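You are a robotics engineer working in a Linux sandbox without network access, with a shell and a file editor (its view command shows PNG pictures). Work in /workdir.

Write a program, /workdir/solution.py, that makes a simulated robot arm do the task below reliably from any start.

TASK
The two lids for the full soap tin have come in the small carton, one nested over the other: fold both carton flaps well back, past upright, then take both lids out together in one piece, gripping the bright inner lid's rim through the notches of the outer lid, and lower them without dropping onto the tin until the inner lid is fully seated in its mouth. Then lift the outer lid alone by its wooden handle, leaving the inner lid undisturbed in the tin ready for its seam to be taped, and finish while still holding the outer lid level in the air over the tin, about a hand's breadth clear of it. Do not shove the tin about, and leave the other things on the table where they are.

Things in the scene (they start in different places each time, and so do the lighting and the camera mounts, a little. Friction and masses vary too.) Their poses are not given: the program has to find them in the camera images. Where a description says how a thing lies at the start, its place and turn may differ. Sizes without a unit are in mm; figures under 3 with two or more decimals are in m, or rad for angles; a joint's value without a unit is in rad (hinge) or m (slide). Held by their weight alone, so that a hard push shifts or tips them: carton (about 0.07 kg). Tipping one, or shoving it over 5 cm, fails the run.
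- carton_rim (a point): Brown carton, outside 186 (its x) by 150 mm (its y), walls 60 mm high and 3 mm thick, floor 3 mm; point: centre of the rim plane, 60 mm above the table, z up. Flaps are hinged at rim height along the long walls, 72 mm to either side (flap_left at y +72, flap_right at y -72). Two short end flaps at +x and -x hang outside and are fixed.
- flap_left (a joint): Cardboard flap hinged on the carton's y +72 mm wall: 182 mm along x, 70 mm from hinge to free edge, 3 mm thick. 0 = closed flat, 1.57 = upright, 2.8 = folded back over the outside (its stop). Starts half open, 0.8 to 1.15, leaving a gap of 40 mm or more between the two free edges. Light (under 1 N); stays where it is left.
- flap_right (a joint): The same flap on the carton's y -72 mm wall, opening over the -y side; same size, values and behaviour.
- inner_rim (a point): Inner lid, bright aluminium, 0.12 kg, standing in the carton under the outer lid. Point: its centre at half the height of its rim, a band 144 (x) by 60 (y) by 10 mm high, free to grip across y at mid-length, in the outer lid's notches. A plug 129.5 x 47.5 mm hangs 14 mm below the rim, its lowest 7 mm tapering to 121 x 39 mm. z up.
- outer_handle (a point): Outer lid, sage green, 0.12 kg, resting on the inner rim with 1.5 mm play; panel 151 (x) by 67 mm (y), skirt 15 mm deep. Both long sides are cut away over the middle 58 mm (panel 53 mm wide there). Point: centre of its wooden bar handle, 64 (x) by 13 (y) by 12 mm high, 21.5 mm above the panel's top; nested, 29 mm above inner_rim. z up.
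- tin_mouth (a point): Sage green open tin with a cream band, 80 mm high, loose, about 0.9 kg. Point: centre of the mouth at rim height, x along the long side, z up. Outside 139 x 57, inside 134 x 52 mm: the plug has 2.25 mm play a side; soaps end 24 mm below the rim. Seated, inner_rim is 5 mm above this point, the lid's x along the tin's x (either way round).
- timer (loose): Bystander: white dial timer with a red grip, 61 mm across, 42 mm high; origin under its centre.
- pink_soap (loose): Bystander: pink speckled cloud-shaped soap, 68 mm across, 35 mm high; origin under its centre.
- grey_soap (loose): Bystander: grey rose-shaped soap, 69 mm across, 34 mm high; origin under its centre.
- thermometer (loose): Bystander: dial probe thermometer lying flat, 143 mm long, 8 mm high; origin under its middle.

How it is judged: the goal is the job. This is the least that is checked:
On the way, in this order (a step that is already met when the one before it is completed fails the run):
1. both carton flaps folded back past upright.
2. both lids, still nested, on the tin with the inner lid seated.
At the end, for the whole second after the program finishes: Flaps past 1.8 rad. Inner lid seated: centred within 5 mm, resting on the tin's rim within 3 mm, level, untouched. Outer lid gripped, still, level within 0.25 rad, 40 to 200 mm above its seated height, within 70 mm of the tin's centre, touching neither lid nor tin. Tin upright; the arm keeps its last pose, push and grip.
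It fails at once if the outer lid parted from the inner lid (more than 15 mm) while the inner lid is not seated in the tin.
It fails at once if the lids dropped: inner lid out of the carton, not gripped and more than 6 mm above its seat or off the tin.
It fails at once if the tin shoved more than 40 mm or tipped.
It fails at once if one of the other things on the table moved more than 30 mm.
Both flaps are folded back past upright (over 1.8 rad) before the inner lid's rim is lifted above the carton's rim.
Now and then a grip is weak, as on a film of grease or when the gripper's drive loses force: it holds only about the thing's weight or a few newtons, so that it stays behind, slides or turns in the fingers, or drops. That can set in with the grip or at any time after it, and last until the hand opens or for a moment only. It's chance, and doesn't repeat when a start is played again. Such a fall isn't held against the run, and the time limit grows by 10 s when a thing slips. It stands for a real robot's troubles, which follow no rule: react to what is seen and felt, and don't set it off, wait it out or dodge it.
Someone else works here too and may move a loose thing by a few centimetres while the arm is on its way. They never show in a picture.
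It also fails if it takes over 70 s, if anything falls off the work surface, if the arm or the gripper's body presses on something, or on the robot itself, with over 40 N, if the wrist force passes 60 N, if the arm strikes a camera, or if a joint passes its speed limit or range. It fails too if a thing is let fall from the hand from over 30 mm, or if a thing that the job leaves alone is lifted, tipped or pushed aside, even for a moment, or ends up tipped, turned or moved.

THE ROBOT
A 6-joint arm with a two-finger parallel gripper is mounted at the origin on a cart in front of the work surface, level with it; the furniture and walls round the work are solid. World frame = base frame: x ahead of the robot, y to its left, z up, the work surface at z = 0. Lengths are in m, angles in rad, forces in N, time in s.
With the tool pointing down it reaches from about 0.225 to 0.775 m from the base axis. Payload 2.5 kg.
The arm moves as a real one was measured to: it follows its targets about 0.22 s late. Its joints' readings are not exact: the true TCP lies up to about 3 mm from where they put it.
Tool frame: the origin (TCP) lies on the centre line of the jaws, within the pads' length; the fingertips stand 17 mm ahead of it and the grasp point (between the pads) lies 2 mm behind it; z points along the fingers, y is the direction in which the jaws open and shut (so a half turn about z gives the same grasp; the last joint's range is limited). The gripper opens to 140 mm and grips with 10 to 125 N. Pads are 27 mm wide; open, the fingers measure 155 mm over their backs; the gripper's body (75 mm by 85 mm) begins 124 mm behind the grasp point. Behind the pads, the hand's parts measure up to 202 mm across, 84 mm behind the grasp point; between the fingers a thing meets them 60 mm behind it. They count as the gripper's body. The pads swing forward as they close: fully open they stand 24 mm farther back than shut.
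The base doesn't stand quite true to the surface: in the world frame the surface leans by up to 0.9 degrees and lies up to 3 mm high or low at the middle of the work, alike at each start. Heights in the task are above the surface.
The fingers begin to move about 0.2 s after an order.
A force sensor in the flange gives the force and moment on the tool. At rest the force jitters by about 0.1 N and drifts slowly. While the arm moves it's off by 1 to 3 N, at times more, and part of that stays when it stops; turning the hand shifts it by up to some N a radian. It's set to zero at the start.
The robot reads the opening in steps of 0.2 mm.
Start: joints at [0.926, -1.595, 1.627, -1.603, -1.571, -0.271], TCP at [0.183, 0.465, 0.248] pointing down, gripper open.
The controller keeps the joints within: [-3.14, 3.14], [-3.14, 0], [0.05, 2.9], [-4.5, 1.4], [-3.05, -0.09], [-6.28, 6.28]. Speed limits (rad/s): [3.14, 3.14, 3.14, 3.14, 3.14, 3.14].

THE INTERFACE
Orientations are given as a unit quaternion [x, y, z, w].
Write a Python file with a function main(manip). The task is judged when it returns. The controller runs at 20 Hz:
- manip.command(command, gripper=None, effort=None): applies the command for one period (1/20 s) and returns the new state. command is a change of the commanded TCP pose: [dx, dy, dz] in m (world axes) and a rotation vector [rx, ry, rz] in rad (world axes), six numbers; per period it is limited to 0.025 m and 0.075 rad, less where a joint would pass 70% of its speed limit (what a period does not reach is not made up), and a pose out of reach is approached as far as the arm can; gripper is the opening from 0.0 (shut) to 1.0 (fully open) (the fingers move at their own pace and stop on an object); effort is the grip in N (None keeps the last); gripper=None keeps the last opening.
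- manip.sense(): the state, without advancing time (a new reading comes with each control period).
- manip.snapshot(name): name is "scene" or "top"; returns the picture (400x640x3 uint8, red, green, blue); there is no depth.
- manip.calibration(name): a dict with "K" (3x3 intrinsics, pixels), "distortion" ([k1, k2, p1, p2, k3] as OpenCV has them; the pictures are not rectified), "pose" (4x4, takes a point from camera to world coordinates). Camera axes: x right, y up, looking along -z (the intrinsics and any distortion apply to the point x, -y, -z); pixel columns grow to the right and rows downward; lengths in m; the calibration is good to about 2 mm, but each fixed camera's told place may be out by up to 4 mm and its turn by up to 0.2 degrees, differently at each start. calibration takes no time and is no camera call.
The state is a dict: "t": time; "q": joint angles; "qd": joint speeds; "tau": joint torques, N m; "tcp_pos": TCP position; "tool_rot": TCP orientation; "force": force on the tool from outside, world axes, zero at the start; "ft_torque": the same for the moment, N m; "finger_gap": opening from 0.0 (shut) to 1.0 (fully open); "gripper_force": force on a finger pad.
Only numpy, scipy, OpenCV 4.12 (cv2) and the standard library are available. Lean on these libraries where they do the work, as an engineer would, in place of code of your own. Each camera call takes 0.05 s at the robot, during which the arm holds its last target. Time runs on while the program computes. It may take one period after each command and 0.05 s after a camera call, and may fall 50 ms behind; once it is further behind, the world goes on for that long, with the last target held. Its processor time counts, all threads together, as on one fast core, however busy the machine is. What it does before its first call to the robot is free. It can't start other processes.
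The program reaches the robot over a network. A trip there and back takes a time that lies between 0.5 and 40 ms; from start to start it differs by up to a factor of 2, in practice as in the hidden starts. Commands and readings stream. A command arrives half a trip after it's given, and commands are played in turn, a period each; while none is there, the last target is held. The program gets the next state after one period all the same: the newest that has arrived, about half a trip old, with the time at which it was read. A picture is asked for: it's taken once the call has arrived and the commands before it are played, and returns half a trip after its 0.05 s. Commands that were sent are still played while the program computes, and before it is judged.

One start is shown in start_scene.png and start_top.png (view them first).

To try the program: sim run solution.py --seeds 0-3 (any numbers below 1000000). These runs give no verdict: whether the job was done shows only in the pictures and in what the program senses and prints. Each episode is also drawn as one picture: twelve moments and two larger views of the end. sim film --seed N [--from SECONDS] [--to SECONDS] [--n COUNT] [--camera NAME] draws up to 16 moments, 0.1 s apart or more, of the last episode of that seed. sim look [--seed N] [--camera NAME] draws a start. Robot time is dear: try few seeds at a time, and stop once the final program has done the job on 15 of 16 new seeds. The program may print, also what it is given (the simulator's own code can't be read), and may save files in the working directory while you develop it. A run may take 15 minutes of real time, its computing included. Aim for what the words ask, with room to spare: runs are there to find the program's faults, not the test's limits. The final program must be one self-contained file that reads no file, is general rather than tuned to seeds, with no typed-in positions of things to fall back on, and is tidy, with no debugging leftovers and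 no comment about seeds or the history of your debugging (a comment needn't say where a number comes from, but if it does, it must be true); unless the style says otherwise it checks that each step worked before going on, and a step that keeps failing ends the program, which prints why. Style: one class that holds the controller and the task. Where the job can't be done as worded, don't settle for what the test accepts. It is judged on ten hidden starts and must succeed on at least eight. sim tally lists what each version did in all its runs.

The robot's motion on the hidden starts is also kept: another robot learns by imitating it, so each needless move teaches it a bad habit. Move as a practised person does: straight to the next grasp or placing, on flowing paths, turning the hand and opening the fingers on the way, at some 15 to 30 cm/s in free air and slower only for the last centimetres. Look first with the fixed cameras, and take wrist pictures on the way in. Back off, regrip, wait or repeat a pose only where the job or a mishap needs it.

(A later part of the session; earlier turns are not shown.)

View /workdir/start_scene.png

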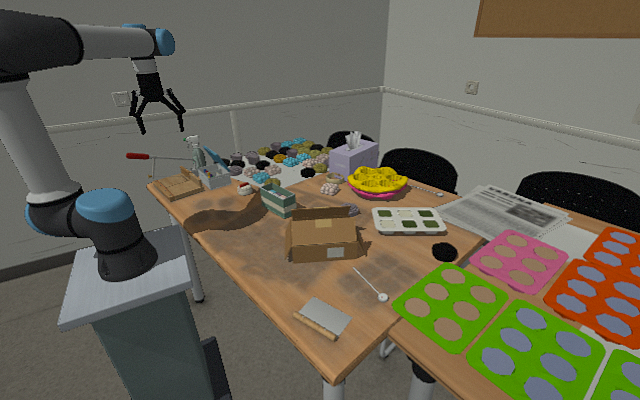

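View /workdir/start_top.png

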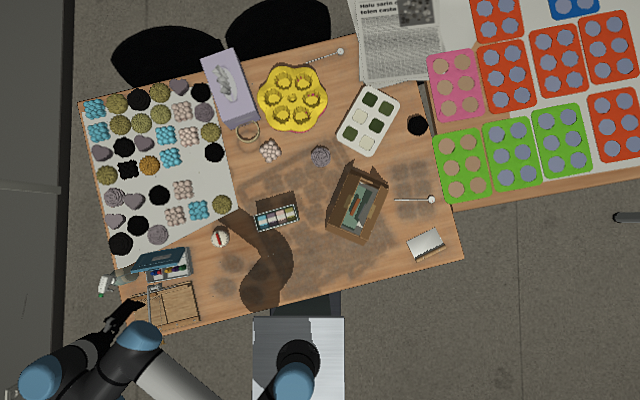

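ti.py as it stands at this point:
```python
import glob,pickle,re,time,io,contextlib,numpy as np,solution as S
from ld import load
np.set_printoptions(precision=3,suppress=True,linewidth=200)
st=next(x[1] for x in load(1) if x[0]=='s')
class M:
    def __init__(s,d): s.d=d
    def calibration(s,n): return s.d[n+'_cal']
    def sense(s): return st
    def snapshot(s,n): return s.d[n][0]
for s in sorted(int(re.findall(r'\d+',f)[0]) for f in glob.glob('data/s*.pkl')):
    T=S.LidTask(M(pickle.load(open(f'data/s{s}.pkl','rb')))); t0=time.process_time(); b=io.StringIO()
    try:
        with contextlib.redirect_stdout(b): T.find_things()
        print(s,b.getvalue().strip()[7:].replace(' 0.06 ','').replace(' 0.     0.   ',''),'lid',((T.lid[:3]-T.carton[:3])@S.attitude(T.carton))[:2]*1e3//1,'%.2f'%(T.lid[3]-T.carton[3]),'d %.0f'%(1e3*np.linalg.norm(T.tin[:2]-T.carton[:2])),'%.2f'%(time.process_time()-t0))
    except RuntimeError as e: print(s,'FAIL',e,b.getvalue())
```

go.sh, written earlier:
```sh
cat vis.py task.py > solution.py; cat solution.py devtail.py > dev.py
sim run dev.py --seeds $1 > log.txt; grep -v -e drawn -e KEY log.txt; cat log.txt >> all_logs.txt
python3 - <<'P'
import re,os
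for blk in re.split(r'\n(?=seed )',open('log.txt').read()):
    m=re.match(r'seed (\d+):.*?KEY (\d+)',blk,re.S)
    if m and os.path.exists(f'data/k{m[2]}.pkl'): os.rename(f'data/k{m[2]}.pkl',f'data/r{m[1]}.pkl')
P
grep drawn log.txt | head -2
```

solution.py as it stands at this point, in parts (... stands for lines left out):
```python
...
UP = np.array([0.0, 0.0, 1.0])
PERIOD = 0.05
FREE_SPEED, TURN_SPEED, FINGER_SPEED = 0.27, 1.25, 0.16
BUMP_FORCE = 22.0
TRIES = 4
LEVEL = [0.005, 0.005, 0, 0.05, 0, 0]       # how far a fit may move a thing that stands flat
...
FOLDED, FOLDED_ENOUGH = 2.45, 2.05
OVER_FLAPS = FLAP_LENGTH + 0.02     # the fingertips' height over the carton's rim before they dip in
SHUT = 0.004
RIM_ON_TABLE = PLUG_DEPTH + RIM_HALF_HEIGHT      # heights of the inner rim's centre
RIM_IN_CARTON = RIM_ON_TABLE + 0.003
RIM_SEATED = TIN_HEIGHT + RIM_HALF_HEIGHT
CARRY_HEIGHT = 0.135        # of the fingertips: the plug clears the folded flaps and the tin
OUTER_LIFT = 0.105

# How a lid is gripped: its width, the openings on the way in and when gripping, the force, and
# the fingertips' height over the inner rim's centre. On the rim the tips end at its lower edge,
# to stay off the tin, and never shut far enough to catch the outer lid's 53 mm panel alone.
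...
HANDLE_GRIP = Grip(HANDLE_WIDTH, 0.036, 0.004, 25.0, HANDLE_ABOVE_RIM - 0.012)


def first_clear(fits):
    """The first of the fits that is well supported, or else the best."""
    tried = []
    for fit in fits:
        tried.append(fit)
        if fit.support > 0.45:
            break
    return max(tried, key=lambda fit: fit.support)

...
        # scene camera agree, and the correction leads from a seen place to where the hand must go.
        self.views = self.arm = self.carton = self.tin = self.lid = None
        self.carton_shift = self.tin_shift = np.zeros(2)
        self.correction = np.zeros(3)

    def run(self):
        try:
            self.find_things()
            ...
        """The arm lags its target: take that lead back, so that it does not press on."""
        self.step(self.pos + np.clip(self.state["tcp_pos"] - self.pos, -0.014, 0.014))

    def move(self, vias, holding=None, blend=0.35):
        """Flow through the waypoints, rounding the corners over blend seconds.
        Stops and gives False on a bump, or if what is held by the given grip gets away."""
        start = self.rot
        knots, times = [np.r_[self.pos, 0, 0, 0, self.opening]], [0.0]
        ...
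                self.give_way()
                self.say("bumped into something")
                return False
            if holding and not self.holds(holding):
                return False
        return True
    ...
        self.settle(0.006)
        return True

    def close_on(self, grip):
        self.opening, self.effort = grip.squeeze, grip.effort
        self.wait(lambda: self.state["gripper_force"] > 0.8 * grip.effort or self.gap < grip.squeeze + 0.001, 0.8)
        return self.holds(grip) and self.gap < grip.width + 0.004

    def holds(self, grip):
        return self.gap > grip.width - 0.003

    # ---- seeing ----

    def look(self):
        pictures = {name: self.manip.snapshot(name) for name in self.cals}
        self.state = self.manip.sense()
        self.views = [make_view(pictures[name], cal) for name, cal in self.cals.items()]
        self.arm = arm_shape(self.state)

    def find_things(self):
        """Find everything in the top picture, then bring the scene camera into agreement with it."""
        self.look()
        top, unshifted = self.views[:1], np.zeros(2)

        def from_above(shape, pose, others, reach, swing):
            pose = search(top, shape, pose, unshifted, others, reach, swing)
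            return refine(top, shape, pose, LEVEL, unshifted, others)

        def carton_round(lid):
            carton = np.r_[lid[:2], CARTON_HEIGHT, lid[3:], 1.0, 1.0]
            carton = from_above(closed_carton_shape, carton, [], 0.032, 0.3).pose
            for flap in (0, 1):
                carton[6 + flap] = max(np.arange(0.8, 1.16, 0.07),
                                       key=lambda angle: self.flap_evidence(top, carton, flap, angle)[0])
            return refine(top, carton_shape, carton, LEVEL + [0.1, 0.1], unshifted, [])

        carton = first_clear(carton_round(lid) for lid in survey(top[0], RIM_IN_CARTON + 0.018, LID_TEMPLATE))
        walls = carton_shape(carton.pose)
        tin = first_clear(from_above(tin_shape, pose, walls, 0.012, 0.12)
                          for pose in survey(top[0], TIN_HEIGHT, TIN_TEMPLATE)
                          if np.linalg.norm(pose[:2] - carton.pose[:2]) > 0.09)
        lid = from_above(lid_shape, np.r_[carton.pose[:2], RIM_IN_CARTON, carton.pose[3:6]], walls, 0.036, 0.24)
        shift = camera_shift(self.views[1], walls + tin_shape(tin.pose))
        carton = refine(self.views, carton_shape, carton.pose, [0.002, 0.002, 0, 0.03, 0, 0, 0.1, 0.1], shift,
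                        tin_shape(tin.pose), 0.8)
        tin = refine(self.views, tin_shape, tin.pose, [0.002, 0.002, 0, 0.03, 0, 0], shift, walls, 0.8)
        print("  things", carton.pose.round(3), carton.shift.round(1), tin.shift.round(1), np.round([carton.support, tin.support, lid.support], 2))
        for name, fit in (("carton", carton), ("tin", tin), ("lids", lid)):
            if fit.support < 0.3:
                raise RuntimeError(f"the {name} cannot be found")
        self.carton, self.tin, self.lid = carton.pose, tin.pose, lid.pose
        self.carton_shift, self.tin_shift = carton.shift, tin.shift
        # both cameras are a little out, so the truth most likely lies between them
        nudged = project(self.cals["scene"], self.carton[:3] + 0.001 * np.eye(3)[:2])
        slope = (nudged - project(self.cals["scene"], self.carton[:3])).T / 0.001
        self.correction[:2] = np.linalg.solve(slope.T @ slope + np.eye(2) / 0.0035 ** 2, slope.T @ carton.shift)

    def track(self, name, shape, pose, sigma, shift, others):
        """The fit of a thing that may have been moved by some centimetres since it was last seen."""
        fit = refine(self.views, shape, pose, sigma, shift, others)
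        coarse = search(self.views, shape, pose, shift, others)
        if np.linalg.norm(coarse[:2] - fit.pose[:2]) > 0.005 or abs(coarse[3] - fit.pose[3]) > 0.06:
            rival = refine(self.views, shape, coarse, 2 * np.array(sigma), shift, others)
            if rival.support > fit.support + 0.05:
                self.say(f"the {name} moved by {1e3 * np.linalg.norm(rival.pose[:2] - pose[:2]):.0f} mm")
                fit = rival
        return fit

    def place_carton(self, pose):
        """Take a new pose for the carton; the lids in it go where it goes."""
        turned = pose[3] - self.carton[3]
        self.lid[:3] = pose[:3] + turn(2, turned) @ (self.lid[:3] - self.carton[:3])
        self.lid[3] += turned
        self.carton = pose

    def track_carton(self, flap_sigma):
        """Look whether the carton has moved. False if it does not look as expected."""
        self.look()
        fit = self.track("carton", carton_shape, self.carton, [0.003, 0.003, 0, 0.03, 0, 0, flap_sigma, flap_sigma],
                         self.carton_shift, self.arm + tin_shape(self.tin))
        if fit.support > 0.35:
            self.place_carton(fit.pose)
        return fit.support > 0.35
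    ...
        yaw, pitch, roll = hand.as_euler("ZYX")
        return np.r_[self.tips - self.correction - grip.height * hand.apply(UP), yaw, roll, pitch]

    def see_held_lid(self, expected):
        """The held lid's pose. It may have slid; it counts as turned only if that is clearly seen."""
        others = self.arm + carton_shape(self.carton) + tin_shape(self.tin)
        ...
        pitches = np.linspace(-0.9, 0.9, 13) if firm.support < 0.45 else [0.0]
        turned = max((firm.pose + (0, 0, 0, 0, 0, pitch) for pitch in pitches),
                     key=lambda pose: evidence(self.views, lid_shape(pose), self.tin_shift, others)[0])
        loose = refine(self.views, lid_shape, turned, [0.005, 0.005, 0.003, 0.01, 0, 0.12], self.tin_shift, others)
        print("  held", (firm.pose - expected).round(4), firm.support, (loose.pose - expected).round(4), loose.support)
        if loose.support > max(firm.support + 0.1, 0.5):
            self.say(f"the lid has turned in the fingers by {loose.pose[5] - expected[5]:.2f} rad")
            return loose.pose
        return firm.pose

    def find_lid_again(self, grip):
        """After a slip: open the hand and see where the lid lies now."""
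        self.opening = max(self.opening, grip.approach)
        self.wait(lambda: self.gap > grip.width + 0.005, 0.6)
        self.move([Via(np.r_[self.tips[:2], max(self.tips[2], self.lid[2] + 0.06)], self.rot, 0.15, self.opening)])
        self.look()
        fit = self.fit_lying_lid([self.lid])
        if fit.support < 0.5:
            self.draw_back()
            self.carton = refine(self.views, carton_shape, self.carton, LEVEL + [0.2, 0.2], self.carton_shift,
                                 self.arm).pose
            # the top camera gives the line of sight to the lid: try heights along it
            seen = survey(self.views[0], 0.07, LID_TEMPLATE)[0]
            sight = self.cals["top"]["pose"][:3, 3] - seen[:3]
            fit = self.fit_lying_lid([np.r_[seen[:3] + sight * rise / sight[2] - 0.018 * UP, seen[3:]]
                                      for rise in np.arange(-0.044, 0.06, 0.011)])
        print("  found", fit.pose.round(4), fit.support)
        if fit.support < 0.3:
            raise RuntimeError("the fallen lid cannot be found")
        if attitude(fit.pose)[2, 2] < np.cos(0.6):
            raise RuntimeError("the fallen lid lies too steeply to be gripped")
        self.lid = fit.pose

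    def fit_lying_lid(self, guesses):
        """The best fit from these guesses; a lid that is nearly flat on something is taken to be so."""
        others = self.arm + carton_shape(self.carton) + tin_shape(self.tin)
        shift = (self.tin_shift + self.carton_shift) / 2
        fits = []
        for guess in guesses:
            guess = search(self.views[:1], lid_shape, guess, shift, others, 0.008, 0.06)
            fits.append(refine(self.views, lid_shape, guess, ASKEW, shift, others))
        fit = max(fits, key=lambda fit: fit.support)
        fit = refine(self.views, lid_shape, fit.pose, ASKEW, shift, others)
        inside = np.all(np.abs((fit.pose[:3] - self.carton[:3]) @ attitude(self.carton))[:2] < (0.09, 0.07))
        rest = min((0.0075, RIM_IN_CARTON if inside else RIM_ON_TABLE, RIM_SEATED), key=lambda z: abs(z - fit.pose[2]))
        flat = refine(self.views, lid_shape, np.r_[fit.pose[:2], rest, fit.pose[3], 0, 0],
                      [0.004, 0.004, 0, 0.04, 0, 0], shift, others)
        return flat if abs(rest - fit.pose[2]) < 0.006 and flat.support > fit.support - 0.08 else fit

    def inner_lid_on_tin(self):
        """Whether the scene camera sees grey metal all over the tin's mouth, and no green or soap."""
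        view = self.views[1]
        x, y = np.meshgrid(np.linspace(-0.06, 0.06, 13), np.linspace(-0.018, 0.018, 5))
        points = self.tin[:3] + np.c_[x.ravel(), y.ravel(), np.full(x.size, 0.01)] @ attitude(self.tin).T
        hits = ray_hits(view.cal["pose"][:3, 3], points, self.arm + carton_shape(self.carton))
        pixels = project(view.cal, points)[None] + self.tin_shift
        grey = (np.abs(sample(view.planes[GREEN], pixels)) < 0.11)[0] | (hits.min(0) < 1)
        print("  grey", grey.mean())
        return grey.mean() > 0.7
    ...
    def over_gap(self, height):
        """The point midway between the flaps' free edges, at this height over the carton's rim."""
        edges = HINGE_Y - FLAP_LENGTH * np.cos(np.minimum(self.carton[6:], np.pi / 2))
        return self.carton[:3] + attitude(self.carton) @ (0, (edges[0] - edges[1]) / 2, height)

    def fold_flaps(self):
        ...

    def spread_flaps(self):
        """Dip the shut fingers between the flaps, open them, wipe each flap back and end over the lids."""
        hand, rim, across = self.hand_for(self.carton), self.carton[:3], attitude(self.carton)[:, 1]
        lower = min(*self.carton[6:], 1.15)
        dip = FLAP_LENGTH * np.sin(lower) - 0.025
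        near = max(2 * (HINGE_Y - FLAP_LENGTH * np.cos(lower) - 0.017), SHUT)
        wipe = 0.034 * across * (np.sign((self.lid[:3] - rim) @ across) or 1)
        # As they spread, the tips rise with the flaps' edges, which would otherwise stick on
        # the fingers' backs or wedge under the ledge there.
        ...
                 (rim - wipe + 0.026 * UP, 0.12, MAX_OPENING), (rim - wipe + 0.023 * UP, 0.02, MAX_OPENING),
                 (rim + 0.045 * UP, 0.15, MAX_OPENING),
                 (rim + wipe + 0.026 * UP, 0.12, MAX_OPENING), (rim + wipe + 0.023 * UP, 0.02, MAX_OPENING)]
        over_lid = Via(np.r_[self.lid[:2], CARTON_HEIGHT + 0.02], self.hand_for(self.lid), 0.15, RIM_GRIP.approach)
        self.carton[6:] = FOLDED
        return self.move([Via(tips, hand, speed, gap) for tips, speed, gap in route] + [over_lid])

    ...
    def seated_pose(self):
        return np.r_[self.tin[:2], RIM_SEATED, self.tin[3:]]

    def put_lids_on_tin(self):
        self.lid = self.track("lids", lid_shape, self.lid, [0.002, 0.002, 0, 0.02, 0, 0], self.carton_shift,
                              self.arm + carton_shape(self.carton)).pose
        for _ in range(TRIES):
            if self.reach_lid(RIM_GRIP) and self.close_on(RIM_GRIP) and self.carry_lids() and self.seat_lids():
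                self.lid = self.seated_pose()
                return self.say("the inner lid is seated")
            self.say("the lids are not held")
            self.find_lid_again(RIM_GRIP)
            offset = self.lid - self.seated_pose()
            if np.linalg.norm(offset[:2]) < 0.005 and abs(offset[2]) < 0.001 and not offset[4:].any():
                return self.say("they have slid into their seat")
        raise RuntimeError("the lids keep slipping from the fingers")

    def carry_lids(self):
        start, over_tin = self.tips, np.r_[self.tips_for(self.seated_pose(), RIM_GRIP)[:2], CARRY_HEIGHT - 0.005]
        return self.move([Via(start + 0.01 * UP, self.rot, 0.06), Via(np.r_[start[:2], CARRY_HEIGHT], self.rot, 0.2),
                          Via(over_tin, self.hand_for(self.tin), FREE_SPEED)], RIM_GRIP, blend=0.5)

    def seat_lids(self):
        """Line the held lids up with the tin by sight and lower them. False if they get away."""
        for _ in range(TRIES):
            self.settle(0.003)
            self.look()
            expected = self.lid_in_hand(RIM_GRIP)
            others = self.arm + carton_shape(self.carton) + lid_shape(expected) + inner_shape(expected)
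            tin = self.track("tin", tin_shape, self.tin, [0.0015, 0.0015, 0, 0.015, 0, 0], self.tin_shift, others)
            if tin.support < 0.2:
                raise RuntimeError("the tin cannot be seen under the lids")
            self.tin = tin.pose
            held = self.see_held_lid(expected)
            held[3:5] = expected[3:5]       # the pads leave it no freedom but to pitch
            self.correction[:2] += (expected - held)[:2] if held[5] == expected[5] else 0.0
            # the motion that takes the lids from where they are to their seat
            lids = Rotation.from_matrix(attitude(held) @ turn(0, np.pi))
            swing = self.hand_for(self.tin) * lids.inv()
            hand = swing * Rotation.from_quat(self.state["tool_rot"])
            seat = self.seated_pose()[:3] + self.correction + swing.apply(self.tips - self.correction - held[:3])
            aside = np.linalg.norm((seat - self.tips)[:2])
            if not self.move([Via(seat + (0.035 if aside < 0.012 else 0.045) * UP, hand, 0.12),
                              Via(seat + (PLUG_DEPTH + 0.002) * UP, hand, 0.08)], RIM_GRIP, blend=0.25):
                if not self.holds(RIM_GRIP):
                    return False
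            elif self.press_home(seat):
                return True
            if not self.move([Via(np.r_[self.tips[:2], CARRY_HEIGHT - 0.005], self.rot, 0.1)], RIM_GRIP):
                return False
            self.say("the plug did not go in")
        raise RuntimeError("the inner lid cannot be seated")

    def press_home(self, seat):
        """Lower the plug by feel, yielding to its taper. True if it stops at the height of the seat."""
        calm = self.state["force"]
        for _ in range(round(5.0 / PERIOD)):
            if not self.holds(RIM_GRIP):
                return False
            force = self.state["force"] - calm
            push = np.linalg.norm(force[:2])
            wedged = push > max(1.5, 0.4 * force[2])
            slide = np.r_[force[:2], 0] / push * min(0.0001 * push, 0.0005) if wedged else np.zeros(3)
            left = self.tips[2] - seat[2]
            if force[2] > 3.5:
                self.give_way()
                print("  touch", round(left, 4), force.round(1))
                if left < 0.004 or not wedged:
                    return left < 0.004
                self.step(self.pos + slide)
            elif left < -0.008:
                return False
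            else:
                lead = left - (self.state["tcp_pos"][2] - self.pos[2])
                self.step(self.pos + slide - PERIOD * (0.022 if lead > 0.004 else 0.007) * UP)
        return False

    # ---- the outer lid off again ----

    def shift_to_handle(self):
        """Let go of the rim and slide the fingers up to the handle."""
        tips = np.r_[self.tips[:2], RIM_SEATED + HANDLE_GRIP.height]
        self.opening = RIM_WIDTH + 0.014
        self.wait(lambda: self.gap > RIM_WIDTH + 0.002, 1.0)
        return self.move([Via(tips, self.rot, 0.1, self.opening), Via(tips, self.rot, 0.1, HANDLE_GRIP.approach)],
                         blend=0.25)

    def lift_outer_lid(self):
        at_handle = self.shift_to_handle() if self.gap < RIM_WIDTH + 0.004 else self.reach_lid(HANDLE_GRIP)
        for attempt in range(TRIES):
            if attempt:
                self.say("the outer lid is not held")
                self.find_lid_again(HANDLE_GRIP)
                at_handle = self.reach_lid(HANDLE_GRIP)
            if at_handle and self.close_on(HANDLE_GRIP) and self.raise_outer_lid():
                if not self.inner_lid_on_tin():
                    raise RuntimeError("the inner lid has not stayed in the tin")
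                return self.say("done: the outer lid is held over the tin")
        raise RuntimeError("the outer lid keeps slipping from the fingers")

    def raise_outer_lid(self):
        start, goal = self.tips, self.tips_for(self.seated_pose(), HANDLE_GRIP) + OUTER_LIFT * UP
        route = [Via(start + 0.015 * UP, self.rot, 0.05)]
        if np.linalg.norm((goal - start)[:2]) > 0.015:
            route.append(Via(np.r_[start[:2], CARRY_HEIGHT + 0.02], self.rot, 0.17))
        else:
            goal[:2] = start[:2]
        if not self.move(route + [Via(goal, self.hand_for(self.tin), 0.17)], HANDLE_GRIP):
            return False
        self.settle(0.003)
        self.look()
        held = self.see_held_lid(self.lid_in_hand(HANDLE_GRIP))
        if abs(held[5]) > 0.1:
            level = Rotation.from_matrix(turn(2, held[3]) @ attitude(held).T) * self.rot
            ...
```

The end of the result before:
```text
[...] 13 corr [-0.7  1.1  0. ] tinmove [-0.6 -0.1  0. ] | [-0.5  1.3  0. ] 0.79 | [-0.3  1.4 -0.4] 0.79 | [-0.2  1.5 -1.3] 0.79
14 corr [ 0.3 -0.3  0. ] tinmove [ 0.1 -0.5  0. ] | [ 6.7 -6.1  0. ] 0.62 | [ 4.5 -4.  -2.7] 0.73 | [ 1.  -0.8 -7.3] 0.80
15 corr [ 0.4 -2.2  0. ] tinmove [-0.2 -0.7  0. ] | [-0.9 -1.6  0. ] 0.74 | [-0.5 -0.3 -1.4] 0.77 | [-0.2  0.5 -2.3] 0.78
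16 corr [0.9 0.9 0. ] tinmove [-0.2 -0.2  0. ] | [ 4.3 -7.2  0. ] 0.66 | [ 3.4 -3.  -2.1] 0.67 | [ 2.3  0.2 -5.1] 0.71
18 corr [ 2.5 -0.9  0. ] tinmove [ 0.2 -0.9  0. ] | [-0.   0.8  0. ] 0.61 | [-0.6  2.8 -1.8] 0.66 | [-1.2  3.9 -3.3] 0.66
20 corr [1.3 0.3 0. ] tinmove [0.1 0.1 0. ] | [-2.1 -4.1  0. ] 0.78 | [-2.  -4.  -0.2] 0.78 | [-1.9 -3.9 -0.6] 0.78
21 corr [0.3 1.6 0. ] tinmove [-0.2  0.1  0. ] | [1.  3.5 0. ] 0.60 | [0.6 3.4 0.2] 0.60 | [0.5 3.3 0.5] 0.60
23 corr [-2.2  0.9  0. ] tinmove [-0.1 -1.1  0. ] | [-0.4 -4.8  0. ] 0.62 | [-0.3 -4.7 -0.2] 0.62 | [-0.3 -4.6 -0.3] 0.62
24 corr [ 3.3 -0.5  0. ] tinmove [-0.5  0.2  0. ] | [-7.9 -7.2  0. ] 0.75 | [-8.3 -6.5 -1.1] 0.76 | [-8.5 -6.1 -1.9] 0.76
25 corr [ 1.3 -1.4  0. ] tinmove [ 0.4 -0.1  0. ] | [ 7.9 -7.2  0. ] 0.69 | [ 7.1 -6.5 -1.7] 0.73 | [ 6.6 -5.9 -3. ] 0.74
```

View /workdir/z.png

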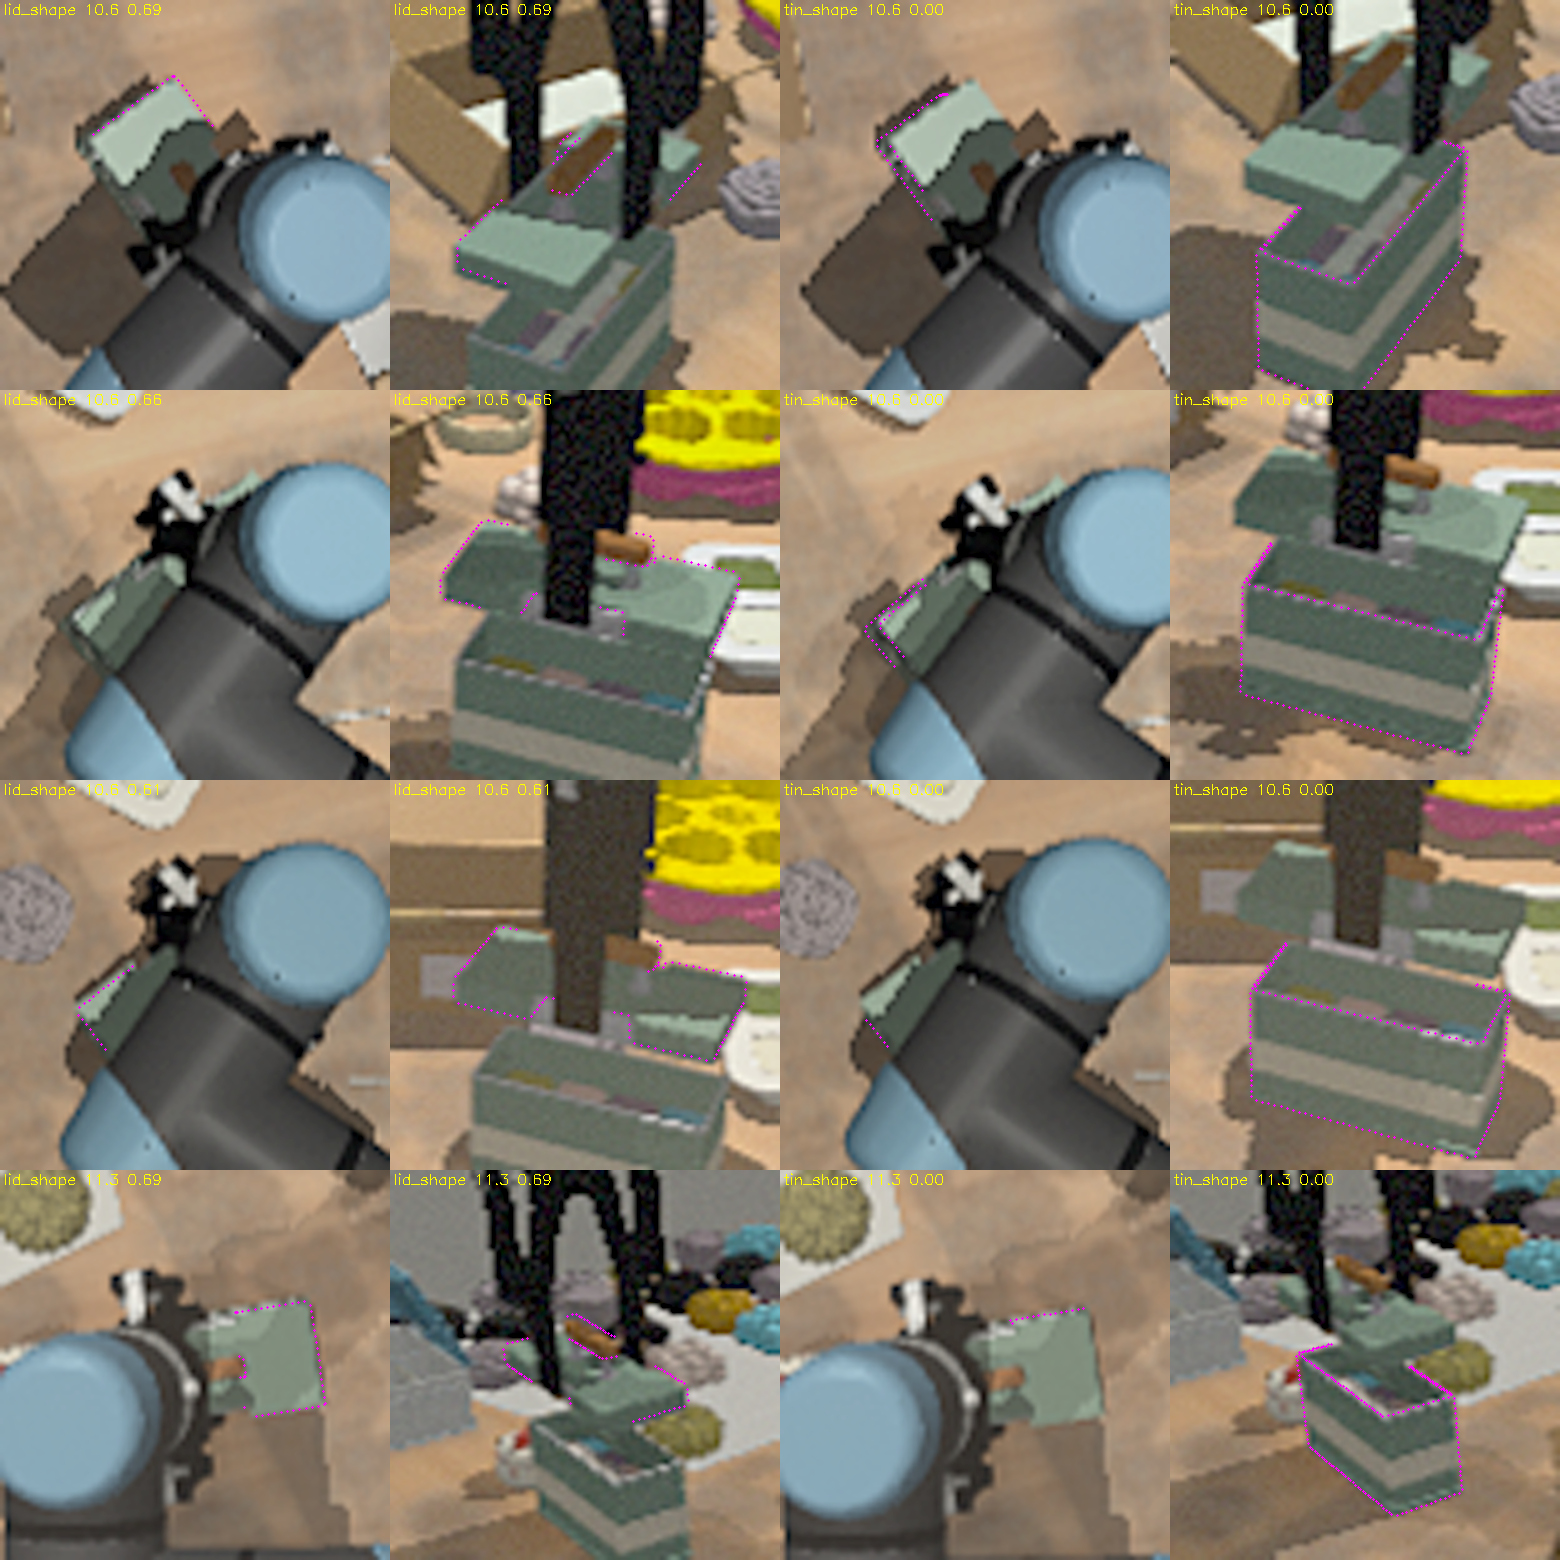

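```bash
cd /workdir; python3 - <<'E'
t=open('task.py').read()
def between(a,b,new):
    global t
    i=t.index(a); j=t.index(b,i); t=t[:i]+new+t[j:]
def rep(a,b):
    global t
    assert t.count(a)==1,a
    t=t.replace(a,b)
rep("if fit.support > 0.45:\n            break","if fit.support > 0.42:\n            break")
rep("        self.correction = np.zeros(3)\n","        self.correction = np.zeros(3)\n        self.pad_forces = []        # since the held lid left its support\n")
rep("def move(self, vias, holding=None, blend=0.35):","def move(self, vias, stop=None, blend=0.35):")
rep("Stops and gives False on a bump, or if what is held by the given grip gets away.","Gives False if it is cut short by a bump or by stop().")
rep("if holding and not self.holds(holding):","if stop and stop():")
between("    def close_on","    # ---- seeing",'''    def holds(self, grip):
        return self.gap > grip.width - 0.003

    def weak(self, grip):
        return self.state["gripper_force"] < 0.7 * grip.effort

    def close_on(self, grip):
        self.opening, self.effort = grip.squeeze, grip.effort
        self.wait(lambda: self.state["gripper_force"] > 0.8 * grip.effort or self.gap < grip.squeeze + 0.001, 0.8)
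        return self.holds(grip) and self.gap < grip.width + 0.004

    def let_go(self, grip, opening):
        self.opening = opening
        self.wait(lambda: self.gap > grip.width + 0.002 and self.state["gripper_force"] < 1, 1.0)

    def take(self, grip, route, blend):
        """Close on the lid and carry it along route(start). A grip that is felt to be weak before
        the lid has been moved sideways is taken anew. False if the lid is missed or gets away."""
        place, hand = self.pos, self.rot

        def trouble():
            if self.tips[2] > start[2] + 0.003:
                self.pad_forces.append(self.state["gripper_force"])
            return not self.holds(grip) or (self.weak(grip) and np.linalg.norm((self.pos - place)[:2]) < 0.01)

        for _ in range(TRIES):
            if not self.close_on(grip):
                return False
            start, self.pad_forces = self.tips, []
            if self.move(route(start), trouble, blend):
                return True
            if not self.holds(grip):
                return False
            self.say("the grip is unsure: setting the lid back to grip it anew")
            if self.pos[2] > place[2] + 0.012:
                back = [Via(np.r_[start[:2], max(self.tips[2], start[2] + 0.012)], hand, 0.15),
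                        Via(start + 0.012 * UP, hand, 0.12)]
                self.move(back, lambda: not self.holds(grip), blend=0.25)
                self.settle(0.004)
                self.lower_by_feel(start, grip, 0.012)
            else:
                self.step(place + 0.001 * UP)
                self.settle(0.001)
            if not self.holds(grip):
                return False
            self.let_go(grip, grip.approach)
            self.step(place, hand)
            self.settle(0.002)
        raise RuntimeError("the grip stays weak")

    def lower_by_feel(self, goal, grip, allowance):
        """Lower the held lid, yielding to sideways forces, until it stands firmly on something.
        True if the fingertips are then no more than allowance over their goal."""
        calm = self.state["force"]
        for _ in range(round(5.0 / PERIOD)):
            force, left = self.state["force"] - calm, self.tips[2] - goal[2]
            if not self.holds(grip) or left < -0.005:
                break
            push = np.linalg.norm(force[:2])
            wedged = push > max(1.5, 0.4 * force[2])
            slide = np.r_[force[:2], 0] / push * min(0.00012 * push, 0.0005) if wedged else np.zeros(3)
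            if force[2] > SEATING_FORCE:
                self.give_way()
                print("  touch", round(left, 4), force.round(1))
                if left < 0.003 or not wedged:
                    return left < allowance
                self.step(self.pos + slide)
            else:
                lead = left - (self.state["tcp_pos"][2] - self.pos[2])
                self.step(self.pos + slide - PERIOD * (0.022 if lead > 0.004 else 0.007) * UP)
        return False

''')
rep("BUMP_FORCE = 22.0","BUMP_FORCE, SEATING_FORCE = 22.0, 5.5")
rep("if rival.support > fit.support + 0.05:","if rival.support > max(fit.support + 0.05, 0.3):")
between("    def see_held_lid","        pitches =",'''    def has_slid(self):
        """A lid that slides in the fingers shows in the force on the pads."""
        return np.ptp(self.pad_forces) > 1.5

    def see_held_lid(self, expected):
        """The held lid's pose. It counts as turned in the fingers only if that is clearly seen."""
        others = self.arm + carton_shape(self.carton) + tin_shape(self.tin)
        sigma = np.array([0.005, 0.005, 0.005 if self.has_slid() else 0.0007, 0.01, 0, 0])
        firm = refine(self.views, lid_shape, expected, sigma, self.tin_shift, others)
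''')
rep("turned, [0.005, 0.005, 0.003, 0.01, 0, 0.12], self","turned, sigma + (0, 0, 0, 0, 0, 0.12), self")
rep('print("  held", (firm','print("  held", np.ptp(self.pad_forces).round(1), (firm')
between("    def find_lid_again","    def inner_lid_on_tin",'''    def find_lid_again(self, grip):
        """After a slip: open the hand and see where the lid lies now."""
        self.let_go(grip, grip.approach)
        self.move([Via(np.r_[self.tips[:2], max(self.tips[2], self.lid[2] + 0.06)], self.rot, 0.15, self.opening)])
        self.look()
        fit = self.fit_lying_lid([self.lid], grip)
        if fit.support > 0.5:
            self.lid = fit.pose
        else:
            self.find_lid_from_afar(grip)

    def find_lid_from_afar(self, grip):
        self.draw_back()
        self.carton = refine(self.views, carton_shape, self.carton, LEVEL + [0.2, 0.2], self.carton_shift, self.arm).pose

        def along_sight(seen):
            """The top camera gives the line of sight to the lid: try heights along it."""
            sight = self.cals["top"]["pose"][:3, 3] - seen[:3]
            return self.fit_lying_lid([np.r_[seen[:3] + sight * rise / sight[2] - 0.018 * UP, seen[3:]]
                                       for rise in np.arange(-0.044, 0.06, 0.011)], grip)

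        fit = first_clear(along_sight(seen) for seen in survey(self.views[0], 0.07, LID_TEMPLATE, 3))
        print("  found", fit.pose.round(4), fit.support)
        if fit.support < 0.35:
            raise RuntimeError("the lid cannot be found again")
        if attitude(fit.pose)[2, 2] < np.cos(0.6):
            raise RuntimeError("the fallen lid lies too steeply to be gripped")
        self.lid = fit.pose

    def fit_lying_lid(self, guesses, grip):
        """The best fit from these guesses; a lid that is nearly flat on something is taken to be so."""
        others = self.arm + carton_shape(self.carton) + tin_shape(self.tin)
        shift = (self.tin_shift + self.carton_shift) / 2
        guesses = [search(self.views[:1], lid_shape, guess, shift, others, 0.008, 0.06) for guess in guesses]
        fit = max((refine(self.views, lid_shape, guess, ASKEW, shift, others) for guess in guesses),
                  key=lambda fit: fit.support)
        fit = refine(self.views, lid_shape, fit.pose, ASKEW, shift, others)
        in_carton = np.all(np.abs((fit.pose[:3] - self.carton[:3]) @ attitude(self.carton))[:2] < (0.09, 0.07))
        ground = grip.stand + CARTON_FLOOR * in_carton
        rest = ground if fit.pose[2] < (ground + RIM_SEATED) / 2 else RIM_SEATED
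        flat = refine(self.views, lid_shape, np.r_[fit.pose[:2], rest, fit.pose[3], 0, 0], LEVEL, shift, others)
        print("  lying", fit.pose.round(4), fit.support, flat.pose.round(4), flat.support)
        if fit.pose[2] < ground + 0.002 or (abs(fit.pose[2] - rest) < 0.005 and flat.support > fit.support - 0.08):
            return flat
        return fit

''')
between("RIM_ON_TABLE =","RIM_SEATED =","CARTON_FLOOR = 0.003\nRIM_IN_CARTON = CARTON_FLOOR + PLUG_DEPTH + RIM_HALF_HEIGHT      # heights of the inner rim's centre\n")
between("# How a lid is gripped","def first_clear",'''# How a lid is gripped: its width, the openings on the way in and when gripping, the force, the
# fingertips' height over the lid's origin, and that origin's height when the lid stands on the table.
# On the rim the tips end just under its lower edge, to stay off the tin, and never shut far
# enough to catch the outer lid's 53 mm panel alone.
Grip = namedtuple("Grip", "width approach squeeze effort height stand")
RIM_GRIP = Grip(RIM_WIDTH, 0.084, 0.0555, 18.0, -RIM_HALF_HEIGHT - 0.0015, PLUG_DEPTH + RIM_HALF_HEIGHT)
HANDLE_GRIP = Grip(HANDLE_WIDTH, 0.036, 0.004, 25.0, HANDLE_ABOVE_RIM - 0.012, 0.0075)


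''')
rep("return self.carton[:3] + attitude(self.carton) @ (0, (edges","return self.carton[:3] + self.correction + attitude(self.carton) @ (0, (edges")
rep("self.hand_for(self.carton), self.carton[:3], attitude","self.hand_for(self.carton), self.carton[:3] + self.correction, attitude")
rep("(self.lid[:3] - rim) @ across","(self.lid[:3] - self.carton[:3]) @ across")
rep("        over_lid = Via(np.r_[self.lid[:2], CARTON_HEIGHT + 0.02], self.hand_for(self.lid), 0.15, RIM_GRIP.approach)\n","        over_lid = Via(np.r_[self.tips_for(self.lid, RIM_GRIP)[:2], CARTON_HEIGHT + 0.02], self.hand_for(self.lid),\n                       0.15, RIM_GRIP.approach)\n")
between("    def put_lids_on_tin","def main",'''    def put_lids_on_tin(self):
        fit = self.track("lids", lid_shape, self.lid, [0.002, 0.002, 0, 0.02, 0, 0], self.carton_shift,
                         self.arm + carton_shape(self.carton))
        if fit.support > (0.3 if np.linalg.norm(fit.pose[:2] - self.lid[:2]) < 0.006 else 0.5):
            self.lid = fit.pose
        else:
            self.find_lid_from_afar(RIM_GRIP)
        for _ in range(TRIES):
            if self.reach_lid(RIM_GRIP) and self.take(RIM_GRIP, self.route_to_tin, 0.5) and self.seat_lids():
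                self.lid = self.seated_pose()
                return self.say("the inner lid is seated")
            self.say("the lids are not held")
            self.find_lid_again(RIM_GRIP)
            if self.lid[2] == RIM_SEATED and np.linalg.norm(self.lid[:2] - self.tin[:2]) < 0.005:
                return self.say("the lids have slid into their seat")
        raise RuntimeError("the lids keep slipping from the fingers")

    def over_tin(self):
        """Where the held lids just cover the tin in the top picture, so that their edges stand out."""
        eye, foot = self.cals["top"]["pose"][:3, 3], np.r_[self.tin[:2], 0]
        return foot + (eye - foot) * (CARRY_HEIGHT - 0.005) / eye[2] + self.correction

    def route_to_tin(self, start):
        return [Via(start + 0.01 * UP, self.rot, 0.06), Via(np.r_[start[:2], CARRY_HEIGHT], self.rot, 0.2),
                Via(self.over_tin(), self.hand_for(self.tin), FREE_SPEED)]

    def line_up(self):
        """See the tin and the held lids; gives the fingertips' place and the hand's turn that seat them."""
        self.settle(0.003)
        self.look()
        expected = self.lid_in_hand(RIM_GRIP)
        others = self.arm + carton_shape(self.carton) + lid_shape(expected) + inner_shape(expected)
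        tin = self.track("tin", tin_shape, self.tin, [0.001, 0.001, 0, 0.01, 0, 0], self.tin_shift, others)
        if tin.support < 0.2:
            raise RuntimeError("the tin cannot be seen under the lids")
        self.tin = tin.pose
        held = self.see_held_lid(expected)
        held[3:5] = expected[3:5]       # between the pads they can only pitch
        if not self.has_slid():
            held[2] = expected[2]
        self.correction[:2] += (expected - held)[:2]
        swing = self.hand_for(self.tin) * Rotation.from_matrix(attitude(held) @ turn(0, np.pi)).inv()
        seat = self.seated_pose()[:3] + self.correction + swing.apply(self.tips - self.correction - held[:3])
        return seat, swing * Rotation.from_quat(self.state["tool_rot"])

    def seat_lids(self):
        """Lower the held lids into the tin. False if they get away."""
        def lost():
            self.pad_forces.append(self.state["gripper_force"])
            return not self.holds(RIM_GRIP)

        for _ in range(TRIES):
            seat, hand = self.line_up()
            down = [Via(seat + 0.033 * UP, hand, 0.13), Via(seat + (PLUG_DEPTH + 0.003) * UP, hand, 0.08)]
            if self.move(down, lost, blend=0.25):
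                if self.lower_by_feel(seat, RIM_GRIP, 0.005 if self.has_slid() else 0.0035):
                    return True
                if self.weak(RIM_GRIP):     # they rest on the tin, and the fingers have slid on
                    return False
            up = [Via(np.r_[self.tips[:2], CARRY_HEIGHT - 0.015], self.rot, 0.1), Via(self.over_tin(), self.rot, 0.1)]
            if lost() or not self.move(up, lost):
                return False
            self.say("the plug did not go in")
        raise RuntimeError("the inner lid cannot be seated")

    # ---- the outer lid off again ----

    def shift_to_handle(self):
        """Let go of the rim and slide the fingers up to the handle."""
        tips = np.r_[self.tips[:2], RIM_SEATED + HANDLE_GRIP.height]
        self.let_go(RIM_GRIP, RIM_WIDTH + 0.014)
        return self.move([Via(tips, self.rot, 0.1, self.opening), Via(tips, self.rot, 0.1, HANDLE_GRIP.approach)],
                         blend=0.25)

    def route_off_tin(self, start):
        goal = self.tips_for(self.seated_pose(), HANDLE_GRIP) + OUTER_LIFT * UP
        route = [Via(start + 0.015 * UP, self.rot, 0.05)]
        if np.linalg.norm((goal - start)[:2]) < 0.015:
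            goal[:2] = start[:2]
        else:
            route.append(Via(np.r_[start[:2], CARRY_HEIGHT + 0.02], self.rot, 0.17))
        return route + [Via(goal, self.hand_for(self.tin), 0.17)]

    def hold_level(self):
        """See that the outer lid hangs level, and turn the hand if it does not. False if it gets away."""
        self.settle(0.004)
        self.look()
        held = self.see_held_lid(self.lid_in_hand(HANDLE_GRIP))
        if abs(held[5]) > 0.1 and self.holds(HANDLE_GRIP):
            level = Rotation.from_matrix(turn(2, held[3]) @ attitude(held).T) * self.rot
            self.move([Via(self.tips, level, 0.1)])
            self.settle(0.002)
        self.step()
        return self.holds(HANDLE_GRIP)

    def lift_outer_lid(self):
        at_handle = self.shift_to_handle() if self.opening == RIM_GRIP.squeeze else self.reach_lid(HANDLE_GRIP)
        for _ in range(TRIES):
            if at_handle and self.take(HANDLE_GRIP, self.route_off_tin, 0.35) and self.hold_level():
                if not self.inner_lid_on_tin():
                    raise RuntimeError("the inner lid has not stayed in the tin")
                return self.say("done: the outer lid is held over the tin")
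            self.say("the outer lid is not held")
            self.find_lid_again(HANDLE_GRIP)
            at_handle = self.reach_lid(HANDLE_GRIP)
        raise RuntimeError("the outer lid keeps slipping from the fingers")


''')
open('task.py','w').write(t)
E
cat vis.py task.py > solution.py; python3 ti.py | awk '/FAIL/{print} END{print NR}'; bash go.sh 16-19 | cut -c1-170;  bash go.sh 26-27 | cut -c1-170
```

```text
63
seed 16: ran (18.65 s, 0.85 s of it while the program computed)
  peaks (forces smoothed over 0.04 s; joint_speed as a share of its limit): {'wrist_N': 7.73, 'joint_speed': 0.21}
  printed:
      things [0.554 0.113 0.06  0.277 0.    0.    1.089 0.908] [ 0.7 -0.3] [ 0.3 -0.6] [0.59 0.56 0.69]
      6.3 s: the flaps stand at 2.36 and 2.49 rad
      held 0.0 [-0.0029 -0.0057 -0.001  -0.0033  0.      0.    ] 0.77373415 [-0.0028 -0.0054 -0.0016 -0.0062  0.     -0.0064] 0.7797243
      touch 0.0013 [-1.3  0.6  6.6]
     12.5 s: the inner lid is seated
     13.9 s: the outer lid is not held
      lying [ 0.5843 -0.2811  0.0699 -0.787  -0.1014 -0.2317] 0.41142014 [ 0.5846 -0.2792  0.085  -0.7909  0.      0.    ] 0.2721536
      lying [ 0.6941  0.4839  0.0413 -1.465  -0.0836 -0.0224] 0.21069758 [ 0.6997  0.4964  0.0075 -1.4772  0.      0.    ] 0.2077042
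      lying [ 0.8449  0.4495  0.0591 -0.0355 -0.3634 -0.0695] 0.16589734 [ 0.8403  0.443   0.085  -0.031   0.      0.    ] 0.07711881
      lying [ 0.6773 -0.5447  0.0545 -0.1141 -0.2957 -0.0244] 0.19614488 [ 0.6723 -0.5454  0.085  -0.0669  0.      0.    ] 0.10860842
      found [ 0.6941  0.4839  0.0413 -1.465  -0.0836 -0.0224] 0.21069758
     16.9 s: stopping: the lid cannot be found again
seed 17: ran (20.45 s, 0.83 s of it while the program computed)
  peaks (forces smoothed over 0.04 s; joint_speed as a share of its limit): {'wrist_N': 9.2, 'joint_speed': 0.26}
  printed:
      things [ 0.486 -0.303  0.06  -0.081  0.     0.     0.82   0.898] [ 1.  -0.5] [0.6 0.1] [0.52 0.47 0.59]
      7.5 s: the flaps stand at 2.44 and 2.52 rad
      held 0.0 [ 0.0004 -0.0014 -0.0005 -0.0047  0.      0.    ] 0.6030615 [ 0.0008 -0.0014 -0.0009 -0.0042  0.      0.0248] 0.6306267
      touch -0.0006 [-2.   0.2  7.2]
     14.3 s: the inner lid is seated
     15.7 s: the outer lid is not held
      lying [ 0.5273  0.1424  0.0913  0.0826  0.111  -0.1013] 0.32127893 [0.5273 0.1475 0.085  0.052  0.     0.    ] 0.27494365
      lying [ 0.719  -0.5574  0.0633  0.2667  0.0348  0.2955] 0.215387 [ 0.7142 -0.5597  0.085   0.1967  0.      0.    ] 0.14289413
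      lying [ 0.3523  0.4632  0.0423 -1.4156 -0.1763 -0.111 ] 0.30586663 [ 0.3477  0.4558  0.0075 -1.4278  0.      0.    ] 0.24714729
      lying [ 0.6963  0.5001  0.0168 -1.4523 -0.076   0.1336] 0.26314303 [ 0.6986  0.5029  0.0075 -1.4637  0.      0.    ] 0.23560776
      found [ 0.3523  0.4632  0.0423 -1.4156 -0.1763 -0.111 ] 0.30586663
     18.7 s: stopping: the lid cannot be found again
seed 18: ran (18.66 s, 0.63 s of it while the program computed)
  peaks (forces smoothed over 0.04 s; joint_speed as a share of its limit): {'wrist_N': 9.19, 'joint_speed': 0.37}
  printed:
      things [ 0.628  0.031  0.06  -0.544  0.     0.     0.845  0.951] [1.1 1.4] [1.5 2. ] [0.46 0.53 0.74]
      6.7 s: the flaps stand at 2.47 and 2.40 rad
      held 0.0 [-0.0012  0.0011 -0.0009 -0.0097  0.      0.    ] 0.72608846 [-0.0009  0.0016 -0.0015 -0.0123  0.     -0.0092] 0.73935217
      touch 0.0014 [-1.3  1.2  8.6]
     12.6 s: the inner lid is seated
     14.0 s: the outer lid is not held
      lying [ 0.5896 -0.2551  0.0716 -0.9625 -0.306  -0.1562] 0.33572194 [ 0.589  -0.2561  0.085  -0.9862  0.      0.    ] 0.22072844
      lying [ 0.7112 -0.5425  0.0955  0.2217 -0.0849 -0.0064] 0.19299386 [ 0.7124 -0.5363  0.085   0.2357  0.      0.    ] 0.16735192
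      lying [ 0.6849  0.5007  0.0038 -1.0798 -0.0762  0.1029] 0.1354239 [ 0.6838  0.4991  0.0075 -1.1077  0.      0.    ] 0.13257942
      lying [ 0.8316  0.4628  0.022   0.006  -0.2737  0.1306] 0.14627983 [ 0.8349  0.4708  0.0075 -0.0212  0.      0.    ] 0.10801459
      found [ 0.7112 -0.5425  0.0955  0.2217 -0.0849 -0.0064] 0.19299386
     17.0 s: stopping: the lid cannot be found again
seed 19: ran (18.66 s, 0.99 s of it while the program computed)
  peaks (forces smoothed over 0.04 s; joint_speed as a share of its limit): {'wrist_N': 7.4, 'joint_speed': 0.28}
  printed:
      things [ 0.581  0.098  0.06  -0.26   0.     0.     1.12   1.156] [-1.4  2. ] [-1.1  2.4] [0.43 0.55 0.57]
      6.4 s: the flaps stand at 2.45 and 2.40 rad
      held 0.0 [ 0.0006  0.0063 -0.0005  0.0005  0.      0.    ] 0.8626076 [ 0.0008  0.0068 -0.0009 -0.0002  0.     -0.0036] 0.8629621
      touch 0.0017 [-0.5  0.2  5.7]
     12.5 s: the inner lid is seated
     13.9 s: the outer lid is not held
      lying [ 0.5423 -0.2886  0.0844  0.2997 -0.2895 -0.0066] 0.42035902 [ 0.5432 -0.2923  0.085   0.3638  0.      0.    ] 0.35518083
      lying [ 0.7213 -0.5477  0.049   0.0894  0.0772  0.0357] 0.20023683 [ 0.7158 -0.541   0.085   0.1701  0.      0.    ] 0.16542897
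      lying [ 0.3842 -0.2036  0.1263  0.2968 -0.0053 -0.1438] 0.288157 [ 0.3816 -0.207   0.085   0.2872  0.      0.    ] 0.21822646
      lying [ 0.3627  0.4474  0.104  -1.5313 -0.3791  0.396 ] 0.24365903 [ 0.3609  0.4508  0.085  -1.4981  0.      0.    ] 0.2203583
      found [ 0.3842 -0.2036  0.1263  0.2968 -0.0053 -0.1438] 0.288157
     16.9 s: stopping: the lid cannot be found again
4 run
seed 16 drawn, picture: /workdir/pics/film_94_16.png
seed 17 drawn, picture: /workdir/pics/film_94_17.png
seed 26: ran (20.12 s, 0.7 s of it while the program computed)
  peaks (forces smoothed over 0.04 s; joint_speed as a share of its limit): {'wrist_N': 11.17, 'joint_speed': 0.39}
  printed:
      things [ 0.519 -0.294  0.06   0.063  0.     0.     0.929  0.925] [0.5 0.8] [-0.1  0.7] [0.59 0.5  0.57]
      7.3 s: the flaps stand at 2.48 and 2.45 rad
      held 0.0 [-0.0023 -0.006  -0.0005 -0.0031  0.      0.    ] 0.7701693 [-0.0022 -0.006  -0.0007 -0.005   0.      0.0023] 0.7717015
      touch 0.0004 [-0.9 -0.   7.9]
     14.0 s: the inner lid is seated
     15.4 s: the outer lid is not held
      lying [ 0.4402  0.2022  0.0902 -1.1401  0.0106 -0.097 ] 0.39724967 [ 0.4397  0.2036  0.085  -1.1344  0.      0.    ] 0.3455354
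      lying [ 0.721  -0.569   0.0548  0.0809 -0.5144  0.2575] 0.21516806 [ 0.7135 -0.571   0.085  -0.0049  0.      0.    ] 0.16038606
      lying [ 0.2746  0.1348  0.1223 -1.1784 -0.0384 -0.0022] 0.3155166 [ 0.2677  0.1391  0.085  -1.1651  0.      0.    ] 0.2383032
      lying [ 0.6729  0.4898  0.0104 -0.9029  0.1585 -0.1043] 0.22466072 [ 0.669   0.4965  0.0075 -0.8621  0.      0.    ] 0.1907761
      found [ 0.2746  0.1348  0.1223 -1.1784 -0.0384 -0.0022] 0.3155166
     18.5 s: stopping: the lid cannot be found again
seed 27: ran (18.13 s, 0.8 s of it while the program computed)
  peaks (forces smoothed over 0.04 s; joint_speed as a share of its limit): {'wrist_N': 9.72, 'joint_speed': 0.42}
  printed:
      things [ 0.499  0.026  0.06  -0.586  0.     0.     1.154  0.958] [-0.3  0.5] [-1.1  0.6] [0.61 0.56 0.7 ]
      6.3 s: the flaps stand at 2.43 and 2.48 rad
      held 0.0 [-0.001  -0.004  -0.0002 -0.0022  0.      0.    ] 0.8372253 [-0.0012 -0.0042 -0.0002 -0.0036  0.     -0.0049] 0.8381355
      touch 0.0004 [-1.5  1.2  7.2]
     11.9 s: the inner lid is seated
     13.3 s: the outer lid is not held
      lying [ 0.5865 -0.1474  0.0664  0.0102 -0.2728  0.0188] 0.36155903 [ 0.5876 -0.1601  0.085   0.0174  0.      0.    ] 0.1701967
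      lying [ 0.8327  0.4608  0.0262 -0.0997 -0.08   -0.1572] 0.16861135 [ 0.838   0.4671  0.0075 -0.065   0.      0.    ] 0.15026563
      lying [ 0.7133 -0.5394  0.0944  0.2185 -0.0927 -0.0342] 0.19651194 [ 0.7149 -0.5344  0.085   0.2443  0.      0.    ] 0.18227087
      lying [ 0.6535  0.4517  0.1117 -0.8039  0.0109 -0.1971] 0.17831357 [ 0.6556  0.4623  0.085  -0.7413  0.      0.    ] 0.11946334
      found [ 0.7133 -0.5394  0.0944  0.2185 -0.0927 -0.0342] 0.19651194
     16.3 s: stopping: the lid cannot be found again
2 run
seed 26 drawn, picture: /workdir/pics/film_96_26.png
seed 27 drawn, picture: /workdir/pics/film_96_27.png
```

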